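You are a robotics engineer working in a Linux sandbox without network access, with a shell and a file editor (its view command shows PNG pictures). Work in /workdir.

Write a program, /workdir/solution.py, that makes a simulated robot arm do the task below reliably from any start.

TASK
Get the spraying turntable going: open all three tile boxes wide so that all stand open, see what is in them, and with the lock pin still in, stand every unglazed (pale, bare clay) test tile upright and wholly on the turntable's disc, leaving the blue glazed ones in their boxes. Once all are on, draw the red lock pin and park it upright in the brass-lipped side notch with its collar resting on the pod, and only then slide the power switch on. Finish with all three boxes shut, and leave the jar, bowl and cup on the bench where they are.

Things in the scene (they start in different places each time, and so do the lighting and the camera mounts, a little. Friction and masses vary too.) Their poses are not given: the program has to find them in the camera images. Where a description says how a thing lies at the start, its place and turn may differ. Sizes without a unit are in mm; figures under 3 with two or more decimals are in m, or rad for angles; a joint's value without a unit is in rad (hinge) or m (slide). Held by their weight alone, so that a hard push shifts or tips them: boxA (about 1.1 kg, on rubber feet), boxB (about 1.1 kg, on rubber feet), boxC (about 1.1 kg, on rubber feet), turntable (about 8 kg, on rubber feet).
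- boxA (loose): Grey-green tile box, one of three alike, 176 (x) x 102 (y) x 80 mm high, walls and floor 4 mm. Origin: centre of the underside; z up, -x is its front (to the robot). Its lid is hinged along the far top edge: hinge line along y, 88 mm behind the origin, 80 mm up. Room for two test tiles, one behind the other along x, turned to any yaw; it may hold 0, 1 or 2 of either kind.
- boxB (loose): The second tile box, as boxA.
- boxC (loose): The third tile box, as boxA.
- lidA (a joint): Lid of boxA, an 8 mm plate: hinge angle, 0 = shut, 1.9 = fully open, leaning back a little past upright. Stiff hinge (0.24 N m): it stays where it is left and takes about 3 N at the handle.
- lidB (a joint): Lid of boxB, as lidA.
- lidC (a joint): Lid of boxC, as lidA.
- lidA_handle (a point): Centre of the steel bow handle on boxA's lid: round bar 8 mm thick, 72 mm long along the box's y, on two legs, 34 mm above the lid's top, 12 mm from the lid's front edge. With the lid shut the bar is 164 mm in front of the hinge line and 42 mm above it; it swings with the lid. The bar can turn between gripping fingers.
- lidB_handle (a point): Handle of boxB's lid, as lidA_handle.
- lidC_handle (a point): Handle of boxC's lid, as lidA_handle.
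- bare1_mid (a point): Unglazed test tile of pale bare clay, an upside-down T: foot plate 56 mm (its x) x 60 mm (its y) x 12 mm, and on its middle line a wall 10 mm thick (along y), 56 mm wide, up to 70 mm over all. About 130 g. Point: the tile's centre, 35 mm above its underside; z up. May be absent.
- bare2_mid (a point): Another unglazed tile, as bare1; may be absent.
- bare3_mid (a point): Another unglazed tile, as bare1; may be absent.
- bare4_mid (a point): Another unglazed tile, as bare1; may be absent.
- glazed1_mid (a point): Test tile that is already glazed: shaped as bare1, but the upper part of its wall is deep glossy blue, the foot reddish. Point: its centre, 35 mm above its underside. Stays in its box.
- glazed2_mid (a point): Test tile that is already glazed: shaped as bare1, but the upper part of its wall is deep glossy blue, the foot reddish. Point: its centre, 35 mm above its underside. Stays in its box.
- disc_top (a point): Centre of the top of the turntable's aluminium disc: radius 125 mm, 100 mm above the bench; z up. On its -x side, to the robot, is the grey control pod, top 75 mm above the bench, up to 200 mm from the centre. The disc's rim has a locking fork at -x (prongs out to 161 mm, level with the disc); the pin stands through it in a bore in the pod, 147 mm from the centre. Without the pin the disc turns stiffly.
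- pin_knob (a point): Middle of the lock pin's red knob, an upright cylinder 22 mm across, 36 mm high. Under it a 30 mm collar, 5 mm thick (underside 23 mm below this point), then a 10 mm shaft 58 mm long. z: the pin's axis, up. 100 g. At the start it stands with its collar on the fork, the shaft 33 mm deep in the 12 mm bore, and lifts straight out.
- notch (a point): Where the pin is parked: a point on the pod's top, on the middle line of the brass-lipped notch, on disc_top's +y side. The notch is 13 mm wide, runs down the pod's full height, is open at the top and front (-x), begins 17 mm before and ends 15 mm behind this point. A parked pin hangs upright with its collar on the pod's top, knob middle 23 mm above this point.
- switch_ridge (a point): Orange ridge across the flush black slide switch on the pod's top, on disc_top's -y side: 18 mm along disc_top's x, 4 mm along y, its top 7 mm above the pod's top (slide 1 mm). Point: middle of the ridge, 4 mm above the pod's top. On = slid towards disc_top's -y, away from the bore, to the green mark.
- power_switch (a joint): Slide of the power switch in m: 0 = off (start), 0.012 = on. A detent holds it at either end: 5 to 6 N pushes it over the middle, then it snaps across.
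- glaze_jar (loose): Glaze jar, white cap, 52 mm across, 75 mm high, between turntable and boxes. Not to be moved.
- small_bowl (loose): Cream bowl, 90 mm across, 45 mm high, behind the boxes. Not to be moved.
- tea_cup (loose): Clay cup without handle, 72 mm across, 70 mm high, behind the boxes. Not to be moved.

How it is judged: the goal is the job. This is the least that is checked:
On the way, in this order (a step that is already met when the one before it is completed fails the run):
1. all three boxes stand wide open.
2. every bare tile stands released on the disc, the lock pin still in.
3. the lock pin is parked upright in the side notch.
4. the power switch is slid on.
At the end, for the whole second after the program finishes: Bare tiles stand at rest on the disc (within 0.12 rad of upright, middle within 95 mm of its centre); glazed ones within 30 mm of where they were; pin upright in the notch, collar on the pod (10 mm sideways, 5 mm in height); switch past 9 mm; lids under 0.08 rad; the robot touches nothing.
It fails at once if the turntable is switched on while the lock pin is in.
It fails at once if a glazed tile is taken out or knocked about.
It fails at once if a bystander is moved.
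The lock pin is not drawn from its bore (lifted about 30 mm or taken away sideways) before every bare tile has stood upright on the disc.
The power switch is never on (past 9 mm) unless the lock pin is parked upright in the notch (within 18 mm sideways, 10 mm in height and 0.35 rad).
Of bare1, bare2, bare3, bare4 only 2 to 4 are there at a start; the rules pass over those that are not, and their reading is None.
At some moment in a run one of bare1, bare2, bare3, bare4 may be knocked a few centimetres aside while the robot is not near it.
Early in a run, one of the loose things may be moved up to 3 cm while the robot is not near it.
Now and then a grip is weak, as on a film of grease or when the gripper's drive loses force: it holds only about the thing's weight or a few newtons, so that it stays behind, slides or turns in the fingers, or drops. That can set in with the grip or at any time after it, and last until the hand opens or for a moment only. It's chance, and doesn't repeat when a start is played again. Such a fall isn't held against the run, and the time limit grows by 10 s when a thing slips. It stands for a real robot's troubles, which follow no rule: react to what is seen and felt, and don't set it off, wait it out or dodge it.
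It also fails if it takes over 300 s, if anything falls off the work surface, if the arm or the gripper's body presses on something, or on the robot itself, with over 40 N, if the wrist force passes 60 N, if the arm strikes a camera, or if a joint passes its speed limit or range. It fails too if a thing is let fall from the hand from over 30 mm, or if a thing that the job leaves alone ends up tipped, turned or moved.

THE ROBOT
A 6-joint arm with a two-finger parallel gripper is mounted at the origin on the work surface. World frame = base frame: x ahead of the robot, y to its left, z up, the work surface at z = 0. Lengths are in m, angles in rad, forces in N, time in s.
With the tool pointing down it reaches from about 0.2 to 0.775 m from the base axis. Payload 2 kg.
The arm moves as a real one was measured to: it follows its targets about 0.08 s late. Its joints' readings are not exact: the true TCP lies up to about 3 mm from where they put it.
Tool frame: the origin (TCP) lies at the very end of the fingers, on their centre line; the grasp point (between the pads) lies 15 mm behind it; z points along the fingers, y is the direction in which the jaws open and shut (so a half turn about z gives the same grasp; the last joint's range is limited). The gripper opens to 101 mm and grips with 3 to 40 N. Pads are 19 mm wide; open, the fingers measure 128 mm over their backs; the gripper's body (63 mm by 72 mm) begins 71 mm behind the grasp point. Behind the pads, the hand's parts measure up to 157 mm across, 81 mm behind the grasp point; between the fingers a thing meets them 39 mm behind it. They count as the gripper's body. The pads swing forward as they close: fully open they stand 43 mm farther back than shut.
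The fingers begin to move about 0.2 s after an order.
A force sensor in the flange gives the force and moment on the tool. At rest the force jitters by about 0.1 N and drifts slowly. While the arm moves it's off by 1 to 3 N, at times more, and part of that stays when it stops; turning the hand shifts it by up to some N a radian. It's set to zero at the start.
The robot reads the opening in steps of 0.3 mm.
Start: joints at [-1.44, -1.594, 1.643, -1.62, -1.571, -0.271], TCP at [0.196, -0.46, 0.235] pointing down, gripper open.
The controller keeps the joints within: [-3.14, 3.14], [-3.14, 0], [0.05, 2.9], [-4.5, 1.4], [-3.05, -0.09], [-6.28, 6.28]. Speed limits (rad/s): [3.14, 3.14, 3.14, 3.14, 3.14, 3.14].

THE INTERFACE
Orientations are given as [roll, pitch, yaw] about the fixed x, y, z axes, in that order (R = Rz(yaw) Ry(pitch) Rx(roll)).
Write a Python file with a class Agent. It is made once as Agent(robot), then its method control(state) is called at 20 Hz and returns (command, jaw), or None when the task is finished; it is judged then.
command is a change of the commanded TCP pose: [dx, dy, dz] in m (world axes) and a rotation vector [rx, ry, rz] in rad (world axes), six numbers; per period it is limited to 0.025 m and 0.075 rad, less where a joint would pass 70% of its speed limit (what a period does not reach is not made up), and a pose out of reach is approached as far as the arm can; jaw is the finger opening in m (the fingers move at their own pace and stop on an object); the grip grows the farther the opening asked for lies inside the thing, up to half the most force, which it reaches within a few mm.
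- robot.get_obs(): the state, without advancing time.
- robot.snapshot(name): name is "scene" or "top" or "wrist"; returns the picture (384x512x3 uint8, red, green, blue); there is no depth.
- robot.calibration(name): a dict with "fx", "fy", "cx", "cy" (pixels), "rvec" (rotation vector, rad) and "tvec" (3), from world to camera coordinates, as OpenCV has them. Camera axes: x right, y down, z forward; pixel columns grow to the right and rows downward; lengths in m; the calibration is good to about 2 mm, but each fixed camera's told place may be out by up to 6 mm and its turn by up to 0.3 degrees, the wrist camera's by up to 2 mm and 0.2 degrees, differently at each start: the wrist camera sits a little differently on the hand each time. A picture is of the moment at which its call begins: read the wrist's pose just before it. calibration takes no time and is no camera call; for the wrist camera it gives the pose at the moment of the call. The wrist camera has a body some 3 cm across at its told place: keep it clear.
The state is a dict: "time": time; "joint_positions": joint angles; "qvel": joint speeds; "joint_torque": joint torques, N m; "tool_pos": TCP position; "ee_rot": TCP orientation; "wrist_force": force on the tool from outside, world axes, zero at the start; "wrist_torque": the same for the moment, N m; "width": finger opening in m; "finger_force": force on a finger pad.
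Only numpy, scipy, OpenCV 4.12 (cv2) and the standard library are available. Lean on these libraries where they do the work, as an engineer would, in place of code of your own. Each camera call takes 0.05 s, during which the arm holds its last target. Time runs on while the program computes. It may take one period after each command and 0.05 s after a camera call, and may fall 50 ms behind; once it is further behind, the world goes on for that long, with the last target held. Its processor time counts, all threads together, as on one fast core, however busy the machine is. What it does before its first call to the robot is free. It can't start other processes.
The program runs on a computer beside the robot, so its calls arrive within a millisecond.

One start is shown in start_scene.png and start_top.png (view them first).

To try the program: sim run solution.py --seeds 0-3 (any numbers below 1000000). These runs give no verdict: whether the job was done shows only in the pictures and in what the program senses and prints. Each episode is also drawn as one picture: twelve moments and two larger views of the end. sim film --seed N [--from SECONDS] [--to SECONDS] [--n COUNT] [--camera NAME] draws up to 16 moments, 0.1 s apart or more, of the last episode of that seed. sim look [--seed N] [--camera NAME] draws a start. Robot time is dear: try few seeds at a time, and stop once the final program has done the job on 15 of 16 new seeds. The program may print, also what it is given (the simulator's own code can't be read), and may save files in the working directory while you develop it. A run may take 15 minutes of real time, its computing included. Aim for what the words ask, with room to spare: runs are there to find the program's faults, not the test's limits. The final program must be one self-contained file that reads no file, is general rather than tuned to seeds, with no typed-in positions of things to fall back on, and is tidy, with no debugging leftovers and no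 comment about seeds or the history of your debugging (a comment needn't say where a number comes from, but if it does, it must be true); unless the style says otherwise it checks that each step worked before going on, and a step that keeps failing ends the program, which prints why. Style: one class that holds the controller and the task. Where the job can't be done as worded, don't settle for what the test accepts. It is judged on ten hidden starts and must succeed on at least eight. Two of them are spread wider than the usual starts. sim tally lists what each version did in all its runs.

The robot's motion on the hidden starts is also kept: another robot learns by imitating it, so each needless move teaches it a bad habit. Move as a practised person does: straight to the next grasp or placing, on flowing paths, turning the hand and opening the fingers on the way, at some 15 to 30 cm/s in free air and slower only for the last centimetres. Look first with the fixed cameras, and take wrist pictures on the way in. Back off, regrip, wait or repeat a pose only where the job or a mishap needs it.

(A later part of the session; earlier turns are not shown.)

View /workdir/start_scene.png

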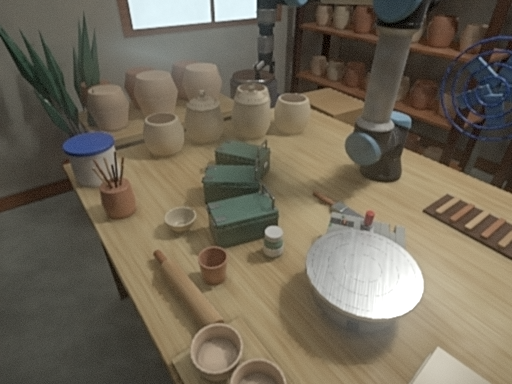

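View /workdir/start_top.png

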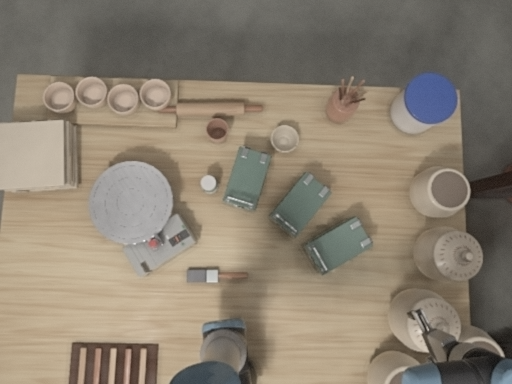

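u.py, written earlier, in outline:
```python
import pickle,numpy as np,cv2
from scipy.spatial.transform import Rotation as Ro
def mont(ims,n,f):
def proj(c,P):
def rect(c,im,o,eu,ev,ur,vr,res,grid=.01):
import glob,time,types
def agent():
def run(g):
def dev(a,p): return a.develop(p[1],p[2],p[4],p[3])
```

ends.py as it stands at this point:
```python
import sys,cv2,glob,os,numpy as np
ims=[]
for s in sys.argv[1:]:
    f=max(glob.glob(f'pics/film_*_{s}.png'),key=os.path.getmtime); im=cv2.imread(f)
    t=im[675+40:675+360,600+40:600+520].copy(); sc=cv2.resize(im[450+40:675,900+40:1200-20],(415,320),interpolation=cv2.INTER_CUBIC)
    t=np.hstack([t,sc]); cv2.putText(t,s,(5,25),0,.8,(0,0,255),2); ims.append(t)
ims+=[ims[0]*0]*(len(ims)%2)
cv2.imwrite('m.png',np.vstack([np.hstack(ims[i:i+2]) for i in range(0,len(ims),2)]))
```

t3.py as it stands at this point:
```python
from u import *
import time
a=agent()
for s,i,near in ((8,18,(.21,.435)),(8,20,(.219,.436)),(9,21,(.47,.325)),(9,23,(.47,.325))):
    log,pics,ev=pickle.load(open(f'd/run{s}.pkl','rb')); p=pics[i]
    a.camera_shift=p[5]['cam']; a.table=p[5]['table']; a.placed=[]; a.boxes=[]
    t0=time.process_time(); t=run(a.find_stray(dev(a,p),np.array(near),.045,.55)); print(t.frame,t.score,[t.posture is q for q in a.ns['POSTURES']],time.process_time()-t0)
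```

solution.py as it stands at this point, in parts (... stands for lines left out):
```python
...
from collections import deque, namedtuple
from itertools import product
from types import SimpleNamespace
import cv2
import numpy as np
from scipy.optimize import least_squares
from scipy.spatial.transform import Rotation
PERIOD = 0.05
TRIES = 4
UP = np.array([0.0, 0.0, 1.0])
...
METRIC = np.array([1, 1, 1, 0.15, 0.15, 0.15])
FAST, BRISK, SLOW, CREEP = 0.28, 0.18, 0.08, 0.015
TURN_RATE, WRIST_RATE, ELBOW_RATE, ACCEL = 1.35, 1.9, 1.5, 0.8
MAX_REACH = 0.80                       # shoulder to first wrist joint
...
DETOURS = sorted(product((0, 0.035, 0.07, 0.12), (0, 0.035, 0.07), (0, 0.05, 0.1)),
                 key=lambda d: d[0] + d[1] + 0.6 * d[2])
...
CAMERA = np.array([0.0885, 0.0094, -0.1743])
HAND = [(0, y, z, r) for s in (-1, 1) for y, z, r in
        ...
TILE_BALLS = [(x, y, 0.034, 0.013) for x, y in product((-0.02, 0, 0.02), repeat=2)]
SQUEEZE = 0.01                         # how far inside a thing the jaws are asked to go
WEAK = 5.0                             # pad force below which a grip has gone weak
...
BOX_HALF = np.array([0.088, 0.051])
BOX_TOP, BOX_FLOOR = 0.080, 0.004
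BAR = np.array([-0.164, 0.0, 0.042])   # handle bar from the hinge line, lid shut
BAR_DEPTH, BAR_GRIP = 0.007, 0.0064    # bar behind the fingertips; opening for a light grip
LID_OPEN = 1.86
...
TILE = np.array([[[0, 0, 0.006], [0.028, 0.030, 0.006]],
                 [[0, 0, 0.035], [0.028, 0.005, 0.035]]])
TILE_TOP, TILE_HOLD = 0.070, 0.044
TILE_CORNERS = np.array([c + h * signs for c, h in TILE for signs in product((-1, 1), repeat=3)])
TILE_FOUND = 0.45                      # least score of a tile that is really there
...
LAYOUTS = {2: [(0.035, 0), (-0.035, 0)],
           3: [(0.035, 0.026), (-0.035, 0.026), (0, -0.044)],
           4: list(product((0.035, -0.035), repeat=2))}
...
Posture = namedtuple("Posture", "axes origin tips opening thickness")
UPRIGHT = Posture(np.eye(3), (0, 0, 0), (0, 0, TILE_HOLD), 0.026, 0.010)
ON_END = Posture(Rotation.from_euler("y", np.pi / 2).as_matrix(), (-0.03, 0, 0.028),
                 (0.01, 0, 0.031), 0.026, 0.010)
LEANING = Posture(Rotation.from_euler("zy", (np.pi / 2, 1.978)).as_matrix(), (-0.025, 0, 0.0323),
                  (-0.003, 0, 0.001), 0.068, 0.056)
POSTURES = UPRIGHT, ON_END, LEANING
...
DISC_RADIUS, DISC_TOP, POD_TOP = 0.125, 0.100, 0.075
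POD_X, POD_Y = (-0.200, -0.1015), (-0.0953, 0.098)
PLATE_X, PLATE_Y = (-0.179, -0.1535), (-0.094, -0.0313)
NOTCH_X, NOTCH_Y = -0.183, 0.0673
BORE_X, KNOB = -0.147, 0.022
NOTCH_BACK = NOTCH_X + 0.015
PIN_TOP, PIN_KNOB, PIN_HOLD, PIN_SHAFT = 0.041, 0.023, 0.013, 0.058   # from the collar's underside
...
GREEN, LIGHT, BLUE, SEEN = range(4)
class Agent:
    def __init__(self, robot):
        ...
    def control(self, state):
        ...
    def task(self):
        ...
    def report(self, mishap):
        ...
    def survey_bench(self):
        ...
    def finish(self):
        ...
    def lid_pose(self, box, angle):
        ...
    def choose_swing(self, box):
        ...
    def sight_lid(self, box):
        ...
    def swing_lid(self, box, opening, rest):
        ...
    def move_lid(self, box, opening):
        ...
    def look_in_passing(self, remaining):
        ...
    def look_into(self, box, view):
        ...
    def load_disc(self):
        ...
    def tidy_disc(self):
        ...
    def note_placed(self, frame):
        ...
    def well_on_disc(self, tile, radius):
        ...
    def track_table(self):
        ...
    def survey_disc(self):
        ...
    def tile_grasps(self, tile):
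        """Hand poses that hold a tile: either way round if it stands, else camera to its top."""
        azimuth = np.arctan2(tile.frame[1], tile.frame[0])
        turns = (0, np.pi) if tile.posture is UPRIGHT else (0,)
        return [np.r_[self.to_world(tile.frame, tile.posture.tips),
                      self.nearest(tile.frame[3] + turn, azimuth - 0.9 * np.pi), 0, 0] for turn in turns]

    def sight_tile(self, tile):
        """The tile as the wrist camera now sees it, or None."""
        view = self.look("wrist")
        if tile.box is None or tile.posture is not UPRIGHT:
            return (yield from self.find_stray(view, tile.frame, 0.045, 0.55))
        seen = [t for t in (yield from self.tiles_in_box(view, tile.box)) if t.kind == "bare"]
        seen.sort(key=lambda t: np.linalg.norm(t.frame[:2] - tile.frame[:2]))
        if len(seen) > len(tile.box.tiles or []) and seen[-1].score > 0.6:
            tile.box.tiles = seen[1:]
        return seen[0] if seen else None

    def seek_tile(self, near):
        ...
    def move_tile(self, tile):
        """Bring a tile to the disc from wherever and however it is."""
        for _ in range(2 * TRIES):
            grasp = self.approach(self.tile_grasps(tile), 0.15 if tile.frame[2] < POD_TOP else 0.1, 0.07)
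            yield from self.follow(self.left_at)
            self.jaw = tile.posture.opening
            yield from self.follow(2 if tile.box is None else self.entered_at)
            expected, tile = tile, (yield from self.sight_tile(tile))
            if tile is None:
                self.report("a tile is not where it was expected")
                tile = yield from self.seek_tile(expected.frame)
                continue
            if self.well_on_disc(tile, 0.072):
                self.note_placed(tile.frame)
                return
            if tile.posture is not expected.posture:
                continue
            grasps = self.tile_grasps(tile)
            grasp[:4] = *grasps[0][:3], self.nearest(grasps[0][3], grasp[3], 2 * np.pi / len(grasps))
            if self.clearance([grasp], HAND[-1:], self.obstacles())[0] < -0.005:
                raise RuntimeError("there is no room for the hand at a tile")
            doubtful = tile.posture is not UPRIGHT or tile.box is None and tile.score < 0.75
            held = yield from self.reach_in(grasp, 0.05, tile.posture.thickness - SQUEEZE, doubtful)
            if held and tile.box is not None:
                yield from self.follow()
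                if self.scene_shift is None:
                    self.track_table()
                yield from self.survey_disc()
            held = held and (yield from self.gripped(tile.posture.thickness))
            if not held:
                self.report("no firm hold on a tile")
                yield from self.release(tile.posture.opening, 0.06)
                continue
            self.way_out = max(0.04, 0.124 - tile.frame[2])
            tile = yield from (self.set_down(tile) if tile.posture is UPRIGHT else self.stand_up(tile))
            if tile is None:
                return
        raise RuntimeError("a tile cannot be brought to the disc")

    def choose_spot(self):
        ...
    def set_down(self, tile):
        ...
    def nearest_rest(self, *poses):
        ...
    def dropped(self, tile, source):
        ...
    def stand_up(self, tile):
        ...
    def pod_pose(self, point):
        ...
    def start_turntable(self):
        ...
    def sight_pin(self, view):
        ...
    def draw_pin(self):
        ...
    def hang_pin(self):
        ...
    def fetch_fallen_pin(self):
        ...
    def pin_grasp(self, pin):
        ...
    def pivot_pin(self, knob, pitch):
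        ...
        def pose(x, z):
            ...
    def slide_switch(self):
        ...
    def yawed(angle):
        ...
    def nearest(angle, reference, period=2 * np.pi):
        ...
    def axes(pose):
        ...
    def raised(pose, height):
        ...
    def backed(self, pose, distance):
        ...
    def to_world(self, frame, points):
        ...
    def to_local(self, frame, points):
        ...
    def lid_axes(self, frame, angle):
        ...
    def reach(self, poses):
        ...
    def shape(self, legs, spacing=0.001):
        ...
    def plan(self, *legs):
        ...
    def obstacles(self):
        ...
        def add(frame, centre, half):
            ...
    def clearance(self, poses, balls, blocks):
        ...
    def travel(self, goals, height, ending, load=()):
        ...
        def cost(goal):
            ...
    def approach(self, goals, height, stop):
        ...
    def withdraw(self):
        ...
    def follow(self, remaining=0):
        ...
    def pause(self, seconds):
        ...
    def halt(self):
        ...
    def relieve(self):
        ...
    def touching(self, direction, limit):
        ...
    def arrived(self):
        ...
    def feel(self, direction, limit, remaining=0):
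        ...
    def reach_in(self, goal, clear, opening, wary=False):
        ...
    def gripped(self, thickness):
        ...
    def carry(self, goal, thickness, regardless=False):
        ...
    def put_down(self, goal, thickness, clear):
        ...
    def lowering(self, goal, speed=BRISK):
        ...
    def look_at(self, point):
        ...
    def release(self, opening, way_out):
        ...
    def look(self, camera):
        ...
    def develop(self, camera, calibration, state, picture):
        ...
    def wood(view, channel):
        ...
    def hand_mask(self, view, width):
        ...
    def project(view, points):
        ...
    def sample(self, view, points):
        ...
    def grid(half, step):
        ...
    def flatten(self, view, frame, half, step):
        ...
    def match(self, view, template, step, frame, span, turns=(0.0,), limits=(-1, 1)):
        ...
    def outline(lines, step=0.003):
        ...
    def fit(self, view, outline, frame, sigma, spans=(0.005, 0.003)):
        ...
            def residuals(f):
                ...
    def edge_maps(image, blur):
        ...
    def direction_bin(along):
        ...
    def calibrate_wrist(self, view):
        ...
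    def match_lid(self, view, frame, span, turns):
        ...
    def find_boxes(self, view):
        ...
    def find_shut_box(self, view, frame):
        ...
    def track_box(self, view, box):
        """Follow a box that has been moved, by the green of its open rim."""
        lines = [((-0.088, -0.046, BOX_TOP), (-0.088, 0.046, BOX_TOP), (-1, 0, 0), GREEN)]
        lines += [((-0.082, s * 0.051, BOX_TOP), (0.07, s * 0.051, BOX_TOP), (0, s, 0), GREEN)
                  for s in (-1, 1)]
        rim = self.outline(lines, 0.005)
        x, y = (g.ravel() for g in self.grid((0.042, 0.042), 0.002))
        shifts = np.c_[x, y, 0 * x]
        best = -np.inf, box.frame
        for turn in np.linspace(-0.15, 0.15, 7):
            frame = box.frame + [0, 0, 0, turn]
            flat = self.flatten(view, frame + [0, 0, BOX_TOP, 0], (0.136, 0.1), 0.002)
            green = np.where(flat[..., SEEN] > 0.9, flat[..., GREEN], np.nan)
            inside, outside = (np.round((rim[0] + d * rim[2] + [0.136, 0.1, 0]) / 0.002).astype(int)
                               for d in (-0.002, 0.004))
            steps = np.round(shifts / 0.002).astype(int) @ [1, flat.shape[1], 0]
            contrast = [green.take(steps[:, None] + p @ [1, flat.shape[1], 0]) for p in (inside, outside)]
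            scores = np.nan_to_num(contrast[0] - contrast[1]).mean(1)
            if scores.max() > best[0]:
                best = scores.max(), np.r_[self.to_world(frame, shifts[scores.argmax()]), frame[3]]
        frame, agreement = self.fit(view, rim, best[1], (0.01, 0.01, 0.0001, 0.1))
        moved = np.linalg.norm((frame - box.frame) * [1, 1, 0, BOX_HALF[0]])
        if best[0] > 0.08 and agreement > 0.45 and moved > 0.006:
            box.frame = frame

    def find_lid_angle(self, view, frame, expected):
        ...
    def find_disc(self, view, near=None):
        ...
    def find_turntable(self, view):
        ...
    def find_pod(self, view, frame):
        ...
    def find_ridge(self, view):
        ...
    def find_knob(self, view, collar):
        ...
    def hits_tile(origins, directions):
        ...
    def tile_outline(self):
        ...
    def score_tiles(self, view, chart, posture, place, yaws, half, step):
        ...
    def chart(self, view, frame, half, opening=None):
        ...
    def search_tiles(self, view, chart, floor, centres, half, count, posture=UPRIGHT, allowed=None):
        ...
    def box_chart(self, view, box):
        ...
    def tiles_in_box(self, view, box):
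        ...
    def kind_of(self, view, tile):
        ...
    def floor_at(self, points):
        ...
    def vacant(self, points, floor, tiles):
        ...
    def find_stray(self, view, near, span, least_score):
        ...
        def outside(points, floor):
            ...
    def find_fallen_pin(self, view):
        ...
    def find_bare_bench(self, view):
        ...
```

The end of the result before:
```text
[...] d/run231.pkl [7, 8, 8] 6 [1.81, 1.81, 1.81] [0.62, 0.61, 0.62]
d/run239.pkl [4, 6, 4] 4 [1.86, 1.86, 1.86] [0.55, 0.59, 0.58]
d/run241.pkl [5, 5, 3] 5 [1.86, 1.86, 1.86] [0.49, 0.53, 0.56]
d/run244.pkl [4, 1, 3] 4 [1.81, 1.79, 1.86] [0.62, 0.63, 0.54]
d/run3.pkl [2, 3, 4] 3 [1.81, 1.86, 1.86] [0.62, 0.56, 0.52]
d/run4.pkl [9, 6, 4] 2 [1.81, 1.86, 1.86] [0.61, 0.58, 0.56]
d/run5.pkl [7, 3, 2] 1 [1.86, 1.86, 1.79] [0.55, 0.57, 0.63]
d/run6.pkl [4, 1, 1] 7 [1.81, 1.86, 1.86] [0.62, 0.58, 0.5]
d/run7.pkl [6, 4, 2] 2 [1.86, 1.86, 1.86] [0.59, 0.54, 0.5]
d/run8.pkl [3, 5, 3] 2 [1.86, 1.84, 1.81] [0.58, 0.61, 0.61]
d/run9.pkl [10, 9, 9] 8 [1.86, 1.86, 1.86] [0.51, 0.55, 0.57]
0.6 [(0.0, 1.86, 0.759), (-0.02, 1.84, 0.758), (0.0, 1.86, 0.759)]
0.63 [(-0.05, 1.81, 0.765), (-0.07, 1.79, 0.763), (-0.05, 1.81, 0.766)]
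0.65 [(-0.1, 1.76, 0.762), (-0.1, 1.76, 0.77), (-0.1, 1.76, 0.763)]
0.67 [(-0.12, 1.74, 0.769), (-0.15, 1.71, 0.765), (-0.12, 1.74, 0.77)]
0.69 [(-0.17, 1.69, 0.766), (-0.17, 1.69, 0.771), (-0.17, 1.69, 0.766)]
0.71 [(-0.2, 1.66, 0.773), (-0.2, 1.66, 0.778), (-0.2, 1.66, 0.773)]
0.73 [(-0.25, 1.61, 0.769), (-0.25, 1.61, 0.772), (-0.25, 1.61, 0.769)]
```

```bash
cd /workdir && python - <<'E'
from u import *
from types import SimpleNamespace as NS
a=agent(); rng=np.random.default_rng(0); E1=[];E2=[];A=[]
for s in (1002,204,212,214,215,217,219,225,231,208,221,230,239,241,244,9):
    log,pics,ev=pickle.load(open(f'd/run{s}.pkl','rb')); B=[b[0] for b in pics[-1][5]['boxes']]
    L=[p for p in pics if p[0]=='sight_lid']
    def pert(f): t=rng.uniform(0,6.3); return f+[.033*np.cos(t),.033*np.sin(t),0,rng.uniform(-.1,.1)]
    for k,p in enumerate(L[:3]):
        a.camera_shift=p[5]['cam']; r=a.find_shut_box(dev(a,p),pert(B[k])); E1.append(99 if r is None else np.linalg.norm((r-B[k])[:2])*1e3)
    for p in [p for p in pics if p[0]=='sight_tile']+L[3:]:
        v=dev(a,p); f=min(B,key=lambda f:np.linalg.norm(a.to_world(f,(.16*(p[0]=='sight_lid'),0,0))[:2]-v.tcp[:2]))
        if np.linalg.norm(f[:2]-v.tcp[:2])>.22: continue
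        b=NS(frame=pert(f)); a.track_box(v,b); E2.append(np.linalg.norm((b.frame-f)[:2])*1e3)
        if p[0]=='sight_lid': A.append(a.find_lid_angle(v,f,1.84))
print(len(E1),np.sort(E1)[-5:].round(1),len(E2),np.sort(E2)[-10:].round(1),min(A),max(A))
E
cat src/*.py | sed -e :a -e '/^\n*$/{$d;N;ba' -e '}' > solution.py; awk 'length>110' solution.py | wc -l
```

```text
48 [0.2 0.2 0.4 6.4 7. ] 95 [ 4.4  4.7  4.7  4.8  5.1  5.1  5.2  5.4  5.5 33. ] 1.79 1.8900000000000001
0
```

```bash
cd /workdir && python - <<'E'
from u import *
from types import SimpleNamespace as NS
a=agent(); of=a.fit; rec={}
def f(*x,**k): r=of(*x,**k); rec['f']=r; return r
a.fit=f; M=[]; ims=[]
for s in (1002,204,212,214,215,217,219,225,231,208,221,230,239,241,244,9):
    log,pics,ev=pickle.load(open(f'd/run{s}.pkl','rb'))
    first=[p for p in pics if p[0]=='look_in_passing'][:3]; B=[first[k][5]['boxes'][k][0] for k in range(3)]
    for i,p in enumerate(pics[:-1]):
        for k in range(3):
            d=pics[i+1][5]['boxes'][k][0]-p[5]['boxes'][k][0] if i>1 else 0
            if np.any(d) and p[5]['boxes'][k][1]>1: print('changed',s,p[0],round(p[4]['time'],1),k,(a.to_local(B[k],pics[i+1][5]['boxes'][k][0][:3])[:2]*1e3).round(1),round(d[3],3))
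        if p[0] in('sight_tile','look_in_passing') or p[0]=='sight_lid' and p[4]['time']>25:
            a.camera_shift=p[5]['cam']; v=dev(a,p)
            f0=B[[q is p for q in first].index(True)] if p[0]=='look_in_passing' else min(B,key=lambda f:np.linalg.norm(a.to_world(f,(.16*(p[0]=='sight_lid'),0,0))[:2]-v.tcp[:2]))
            if np.linalg.norm(f0[:2]-v.tcp[:2])>.22 and p[0]=='sight_tile': continue
            a.track_box(v,NS(frame=f0.copy())); r=rec['f']; M.append((round(1e3*np.linalg.norm((r[0]-f0)*[1,1,0,.088]),1),round(r[1],2),s,p[0],(a.to_local(f0,r[0][:3])[:2]*1e3).round(1).tolist()))
M.sort(); print(len(M),M[len(M)//2][0]); [print(m) for m in M[-14:]]
E
```

```text
changed 1002 sight_tile 24.4 0 [-1.3 -6.3] -0.019
changed 212 sight_lid 46.5 2 [ 3.3 -6.1] 0.027
143 1.9
(np.float64(3.5), np.float64(0.6), 215, 'sight_lid', [3.3, -1.1])
(np.float64(3.8), np.float64(0.54), 225, 'sight_lid', [3.2, -1.9])
(np.float64(3.8), np.float64(0.6), 215, 'sight_lid', [3.6, 0.3])
(np.float64(3.9), np.float64(0.56), 215, 'look_in_passing', [3.6, 0.5])
(np.float64(3.9), np.float64(0.99), 212, 'sight_tile', [2.8, -2.7])
(np.float64(4.5), np.float64(0.85), 212, 'look_in_passing', [1.7, -3.8])
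(np.float64(4.8), np.float64(0.61), 212, 'sight_tile', [1.7, -4.4])
(np.float64(4.9), np.float64(0.7), 212, 'sight_tile', [1.0, -4.8])
(np.float64(5.1), np.float64(0.74), 217, 'sight_lid', [4.5, -2.2])
(np.float64(5.3), np.float64(0.62), 212, 'sight_lid', [4.3, -2.9])
(np.float64(5.4), np.float64(0.69), 217, 'sight_lid', [4.8, -2.4])
(np.float64(5.5), np.float64(0.69), 212, 'sight_lid', [4.8, -2.8])
(np.float64(6.7), np.float64(0.59), 1002, 'sight_tile', [-1.3, -6.3])
(np.float64(7.4), np.float64(0.9), 212, 'sight_lid', [3.3, -6.1])
```

```bash
cd /workdir && sed -i 's/and moved > 0.006:/and moved > 0.01:/' src/f_vision.py && cat src/*.py | sed -e :a -e '/^\n*$/{$d;N;ba' -e '}' > solution.py && grep -n "moved > " solution.py && sim run solution.py --seeds 2000-2007 | sed 's/peaks (forces smoothed over 0.04 s; joint_speed as a share of its limit)//' | grep -v drawn; python ends.py 2000 2001 2002 2003 2004 2005 2006 2007; sim tally | tail -1
```

View /workdir/m.png

```text
1215:        if best[0] > 0.08 and agreement > 0.45 and moved > 0.01:
seed 2000: ran (59.98 s, 0.08 s of it while the program computed)
  : {'wrist_N': 20.9, 'joint_speed': 0.48}
seed 2001: ran (60.71 s, 0.06 s of it while the program computed)
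  : {'wrist_N': 23.9, 'joint_speed': 0.48}
seed 2002: ran (68.97 s, 0.07 s of it while the program computed)
  : {'wrist_N': 20.55, 'joint_speed': 0.5}
seed 2003: ran (68.76 s, 0.06 s of it while the program computed)
  : {'wrist_N': 20.99, 'joint_speed': 0.56}
seed 2004: ran (53.08 s, 0.08 s of it while the program computed)
  : {'wrist_N': 19.83, 'joint_speed': 0.52}
seed 2005: ran (59.58 s, 0.08 s of it while the program computed)
  : {'wrist_N': 19.16, 'joint_speed': 0.56}
  printed:
    52.2 s: a tile is no longer well on the disc
seed 2006: ran (75.58 s, 0.07 s of it while the program computed)
  : {'wrist_N': 21.52, 'joint_speed': 0.48}
  printed:
    68.2 s: a tile is no longer well on the disc
seed 2007: ran (62.73 s, 0.08 s of it while the program computed)
  : {'wrist_N': 22.84, 'joint_speed': 0.57}
  printed:
    55.1 s: a tile is no longer well on the disc
8 run
version 20, solution.py as it stands: 8 runs, on seeds 2000-2007; peak wrist force 24 N, highest fall 0 mm, largest shift of a thing to be left alone 0 mm
```

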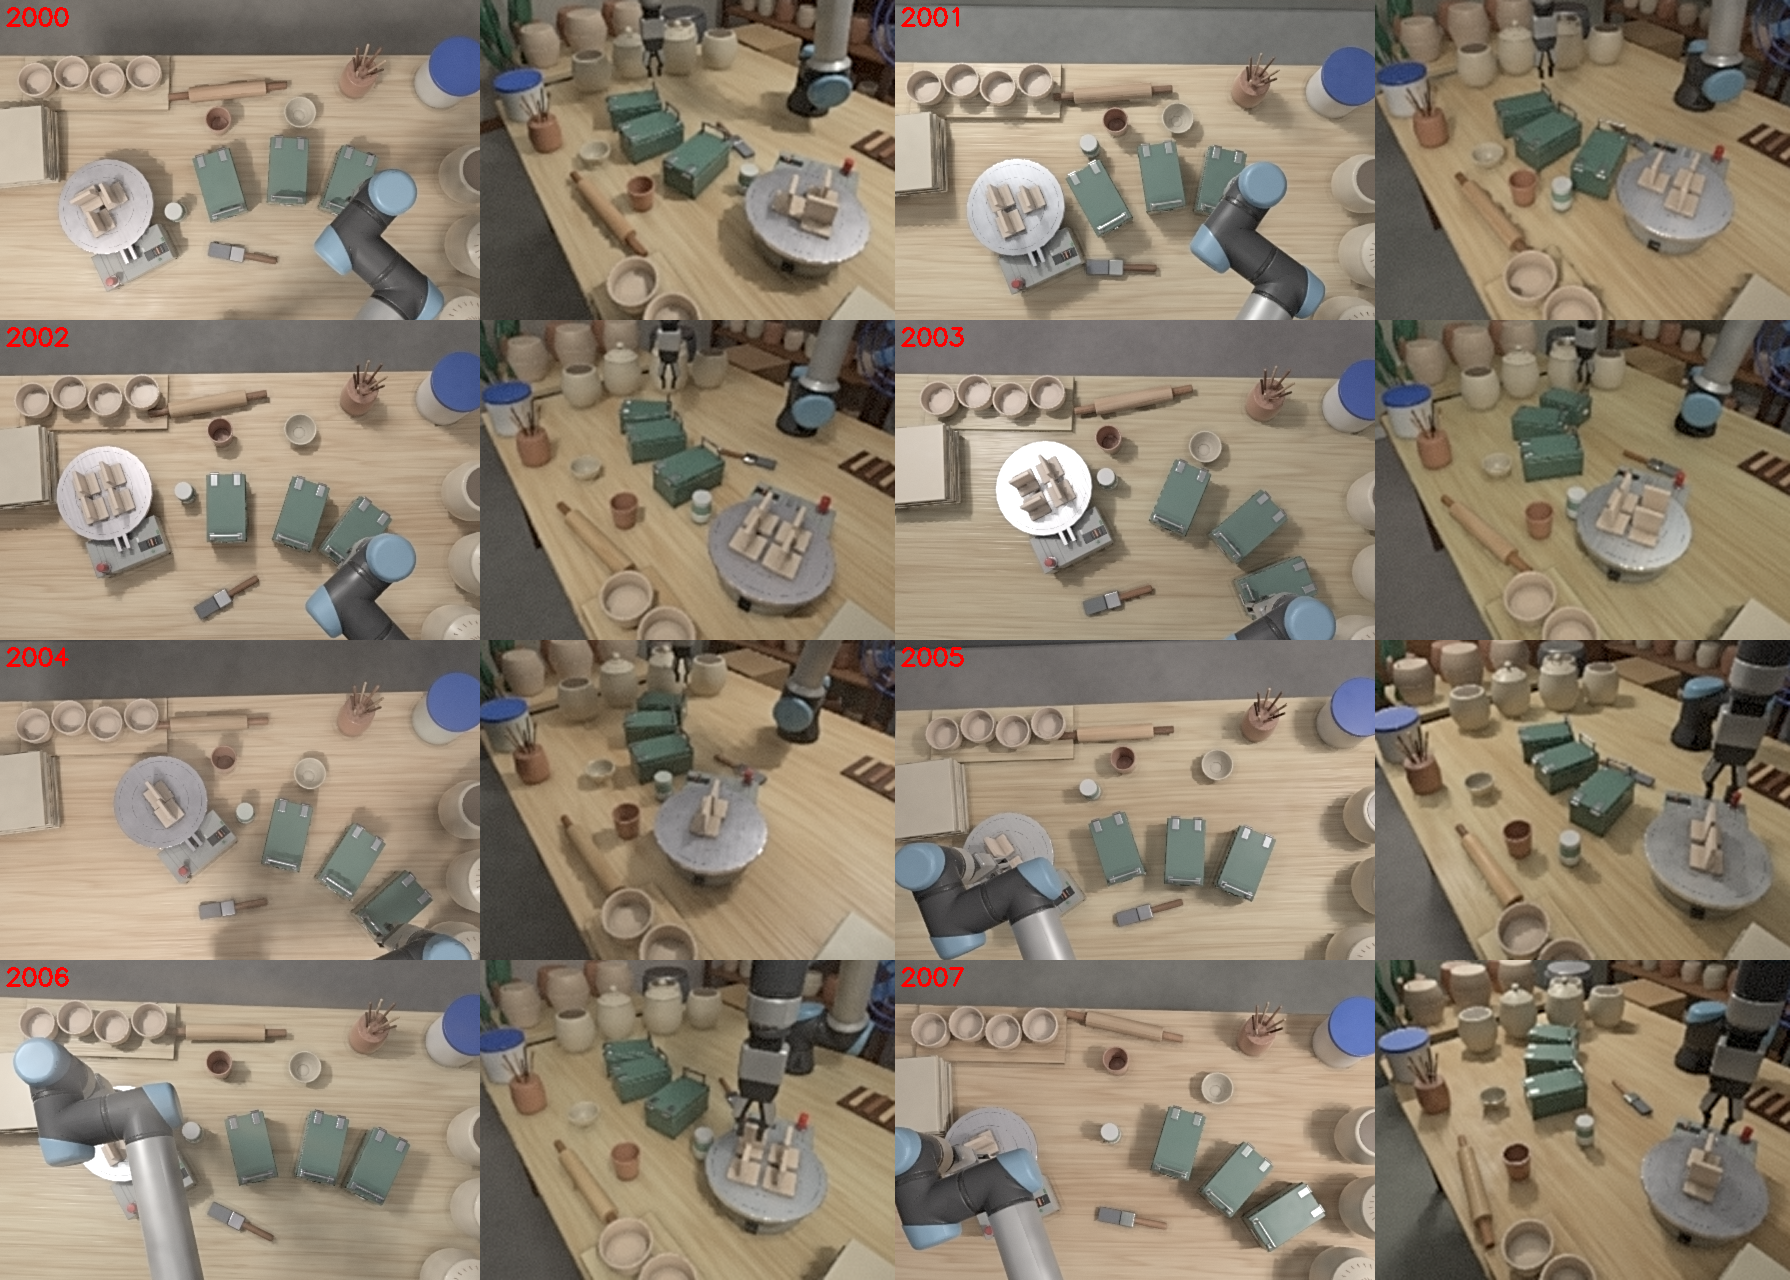

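```bash
cd /workdir && sim run solution.py --seeds 2008-2015 | sed 's/peaks (forces smoothed over 0.04 s; joint_speed as a share of its limit)//' | grep -v drawn; python ends.py 2008 2009 2010 2011 2012 2013 2014 2015; sim tally | tail -1
```

View /workdir/m.png

```text
seed 2008: ran (71.58 s, 0.08 s of it while the program computed)
  : {'wrist_N': 20.73, 'joint_speed': 0.58}
seed 2009: ran (66.69 s, 0.09 s of it while the program computed)
  : {'wrist_N': 21.66, 'joint_speed': 0.59}
seed 2010: ran (70.45 s, 0.1 s of it while the program computed)
  : {'wrist_N': 19.21, 'joint_speed': 0.55}
  printed:
    18.4 s: dropped a tile
seed 2011: ran (64.28 s, 0.08 s of it while the program computed)
  : {'wrist_N': 19.92, 'joint_speed': 0.48}
seed 2012: ran (71.82 s, 0.07 s of it while the program computed)
  : {'wrist_N': 21.64, 'joint_speed': 0.58}
  printed:
    40.8 s: dropped a tile
seed 2013: ran (64.98 s, 0.07 s of it while the program computed)
  : {'wrist_N': 21.75, 'joint_speed': 0.52}
  printed:
    57.9 s: a tile is no longer well on the disc
seed 2014: ran (65.93 s, 0.07 s of it while the program computed)
  : {'wrist_N': 21.12, 'joint_speed': 0.52}
seed 2015: ran (67.64 s, 0.09 s of it while the program computed)
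  : {'wrist_N': 22.69, 'joint_speed': 0.59}
8 run
version 20, solution.py as it stands: 16 runs, on seeds 2000-2015; peak wrist force 24 N, highest fall 4 mm, largest shift of a thing to be left alone 4 mm
```

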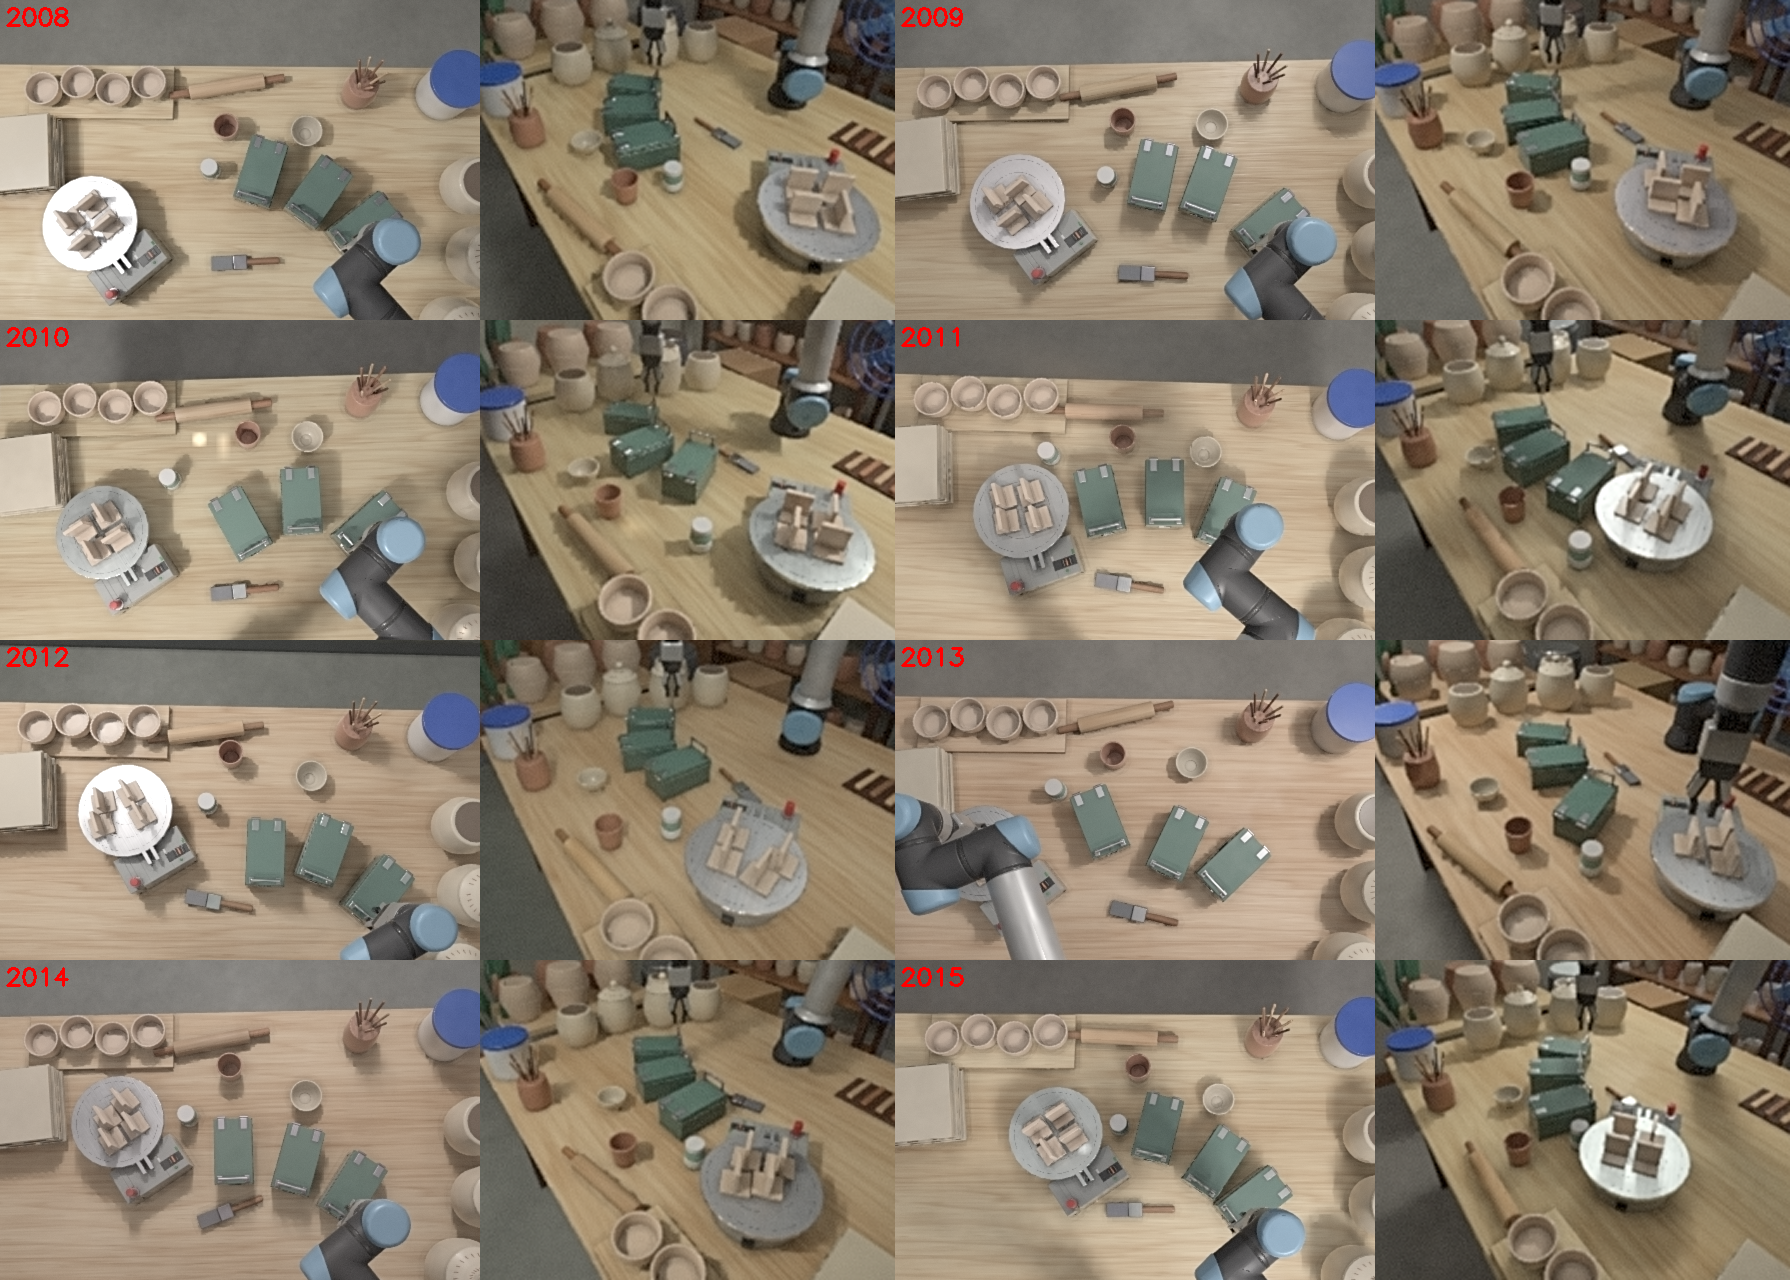

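```bash
cd /workdir && rm -f chk_*.png; for st in 2000:41 2001:41 2004:34 2005:33 2007:36 2013:38; do s=${st%:*}; t=${st#*:}; f=$(sim film --seed $s --from $t --to $t --n 1 --camera top | awk '{print $2}'); cp $f chk_$s.png; done; python - <<'E'
import cv2,glob,numpy as np
ims=[]
for f in sorted(glob.glob('/workdir/chk_*.png')):
    im=cv2.imread(f); print(im.shape); 
    g=im.sum(2)>0; w=np.where(g.any(0))[0].max()+1; im=im[:,:w]; h=im.shape[0]
    im=cv2.resize(im[int(h*.18):int(h*.8),int(w*.12):int(w*.88)],(680,416),interpolation=cv2.INTER_CUBIC); cv2.putText(im,f[-8:-4],(5,25),0,.8,(0,0,255),2); ims.append(im)
cv2.imwrite('/workdir/m.png',np.vstack([np.hstack(ims[:3]),np.hstack(ims[3:])]))
E
rm chk_*.png; grep -nE "import|open\(|print\(|seed|debug" solution.py; wc -l solution.py
```

View /workdir/m.png

```text
(450, 1200, 3)
(450, 1200, 3)
(450, 1200, 3)
(450, 1200, 3)
(450, 1200, 3)
(450, 1200, 3)
11:from collections import deque, namedtuple
12:from itertools import product
13:from types import SimpleNamespace
15:import cv2
16:import numpy as np
17:from scipy.optimize import least_squares
18:from scipy.spatial.transform import Rotation
115:            print(f"Giving up at {state['time']:.1f} s: {problem}")
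138:        print(f"{self.state['time']:.1f} s: {mishap}")
1516 solution.py
```

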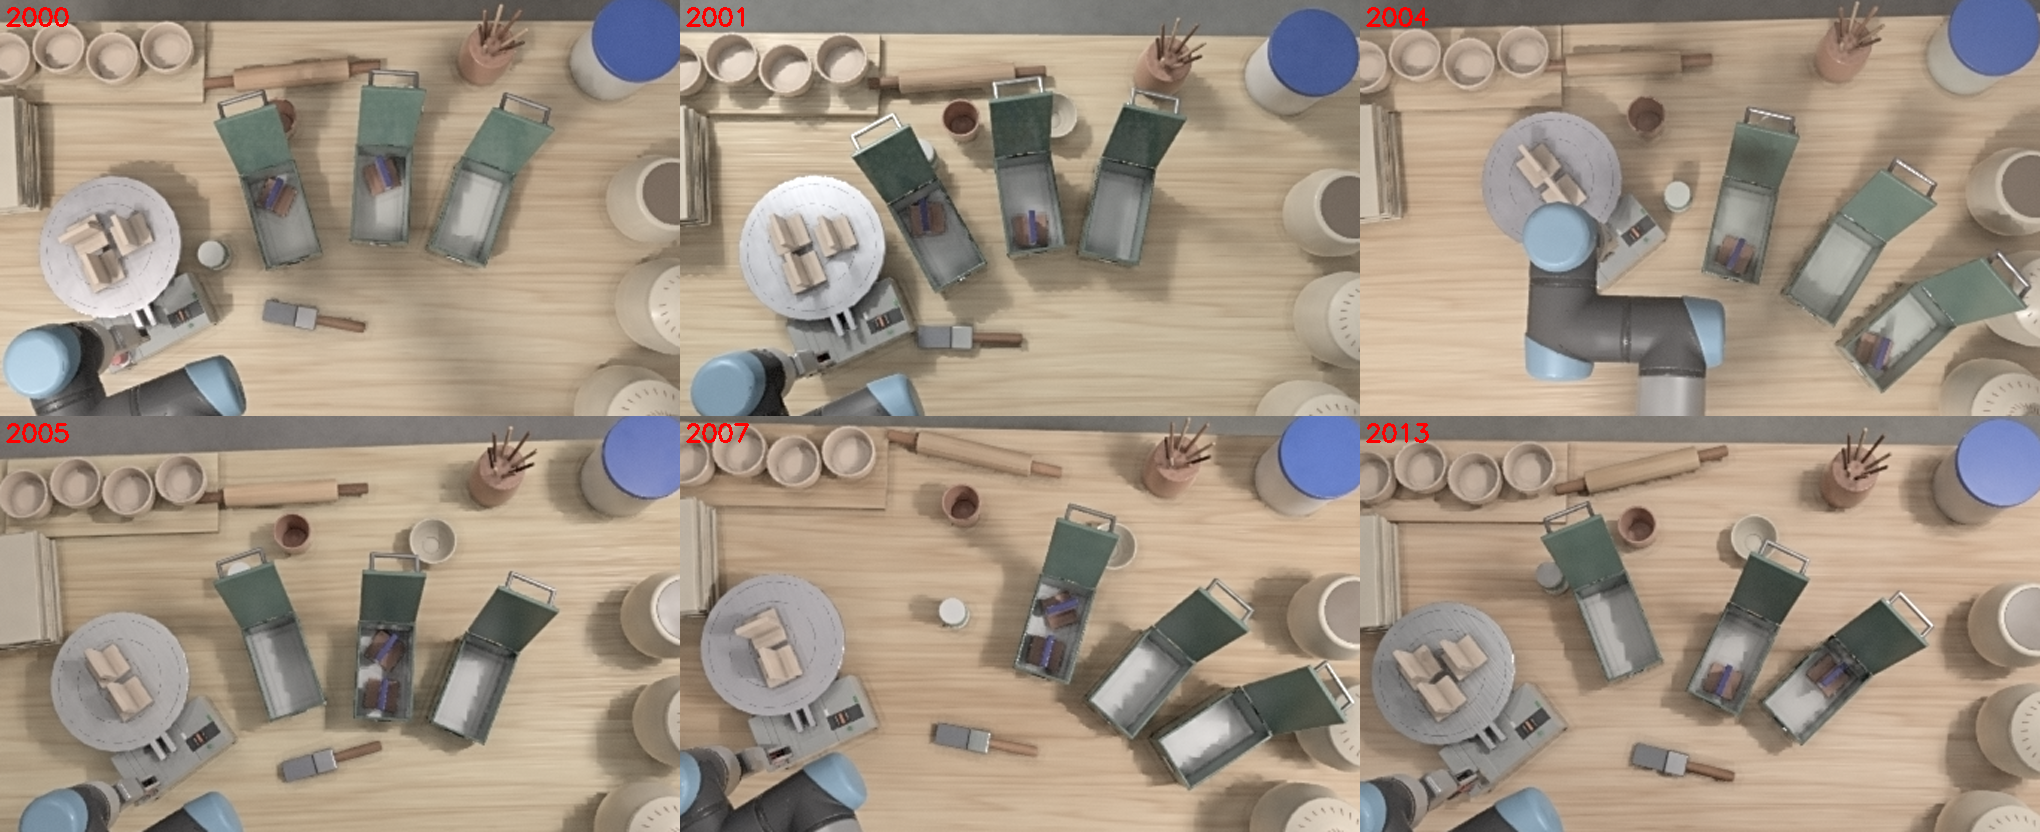

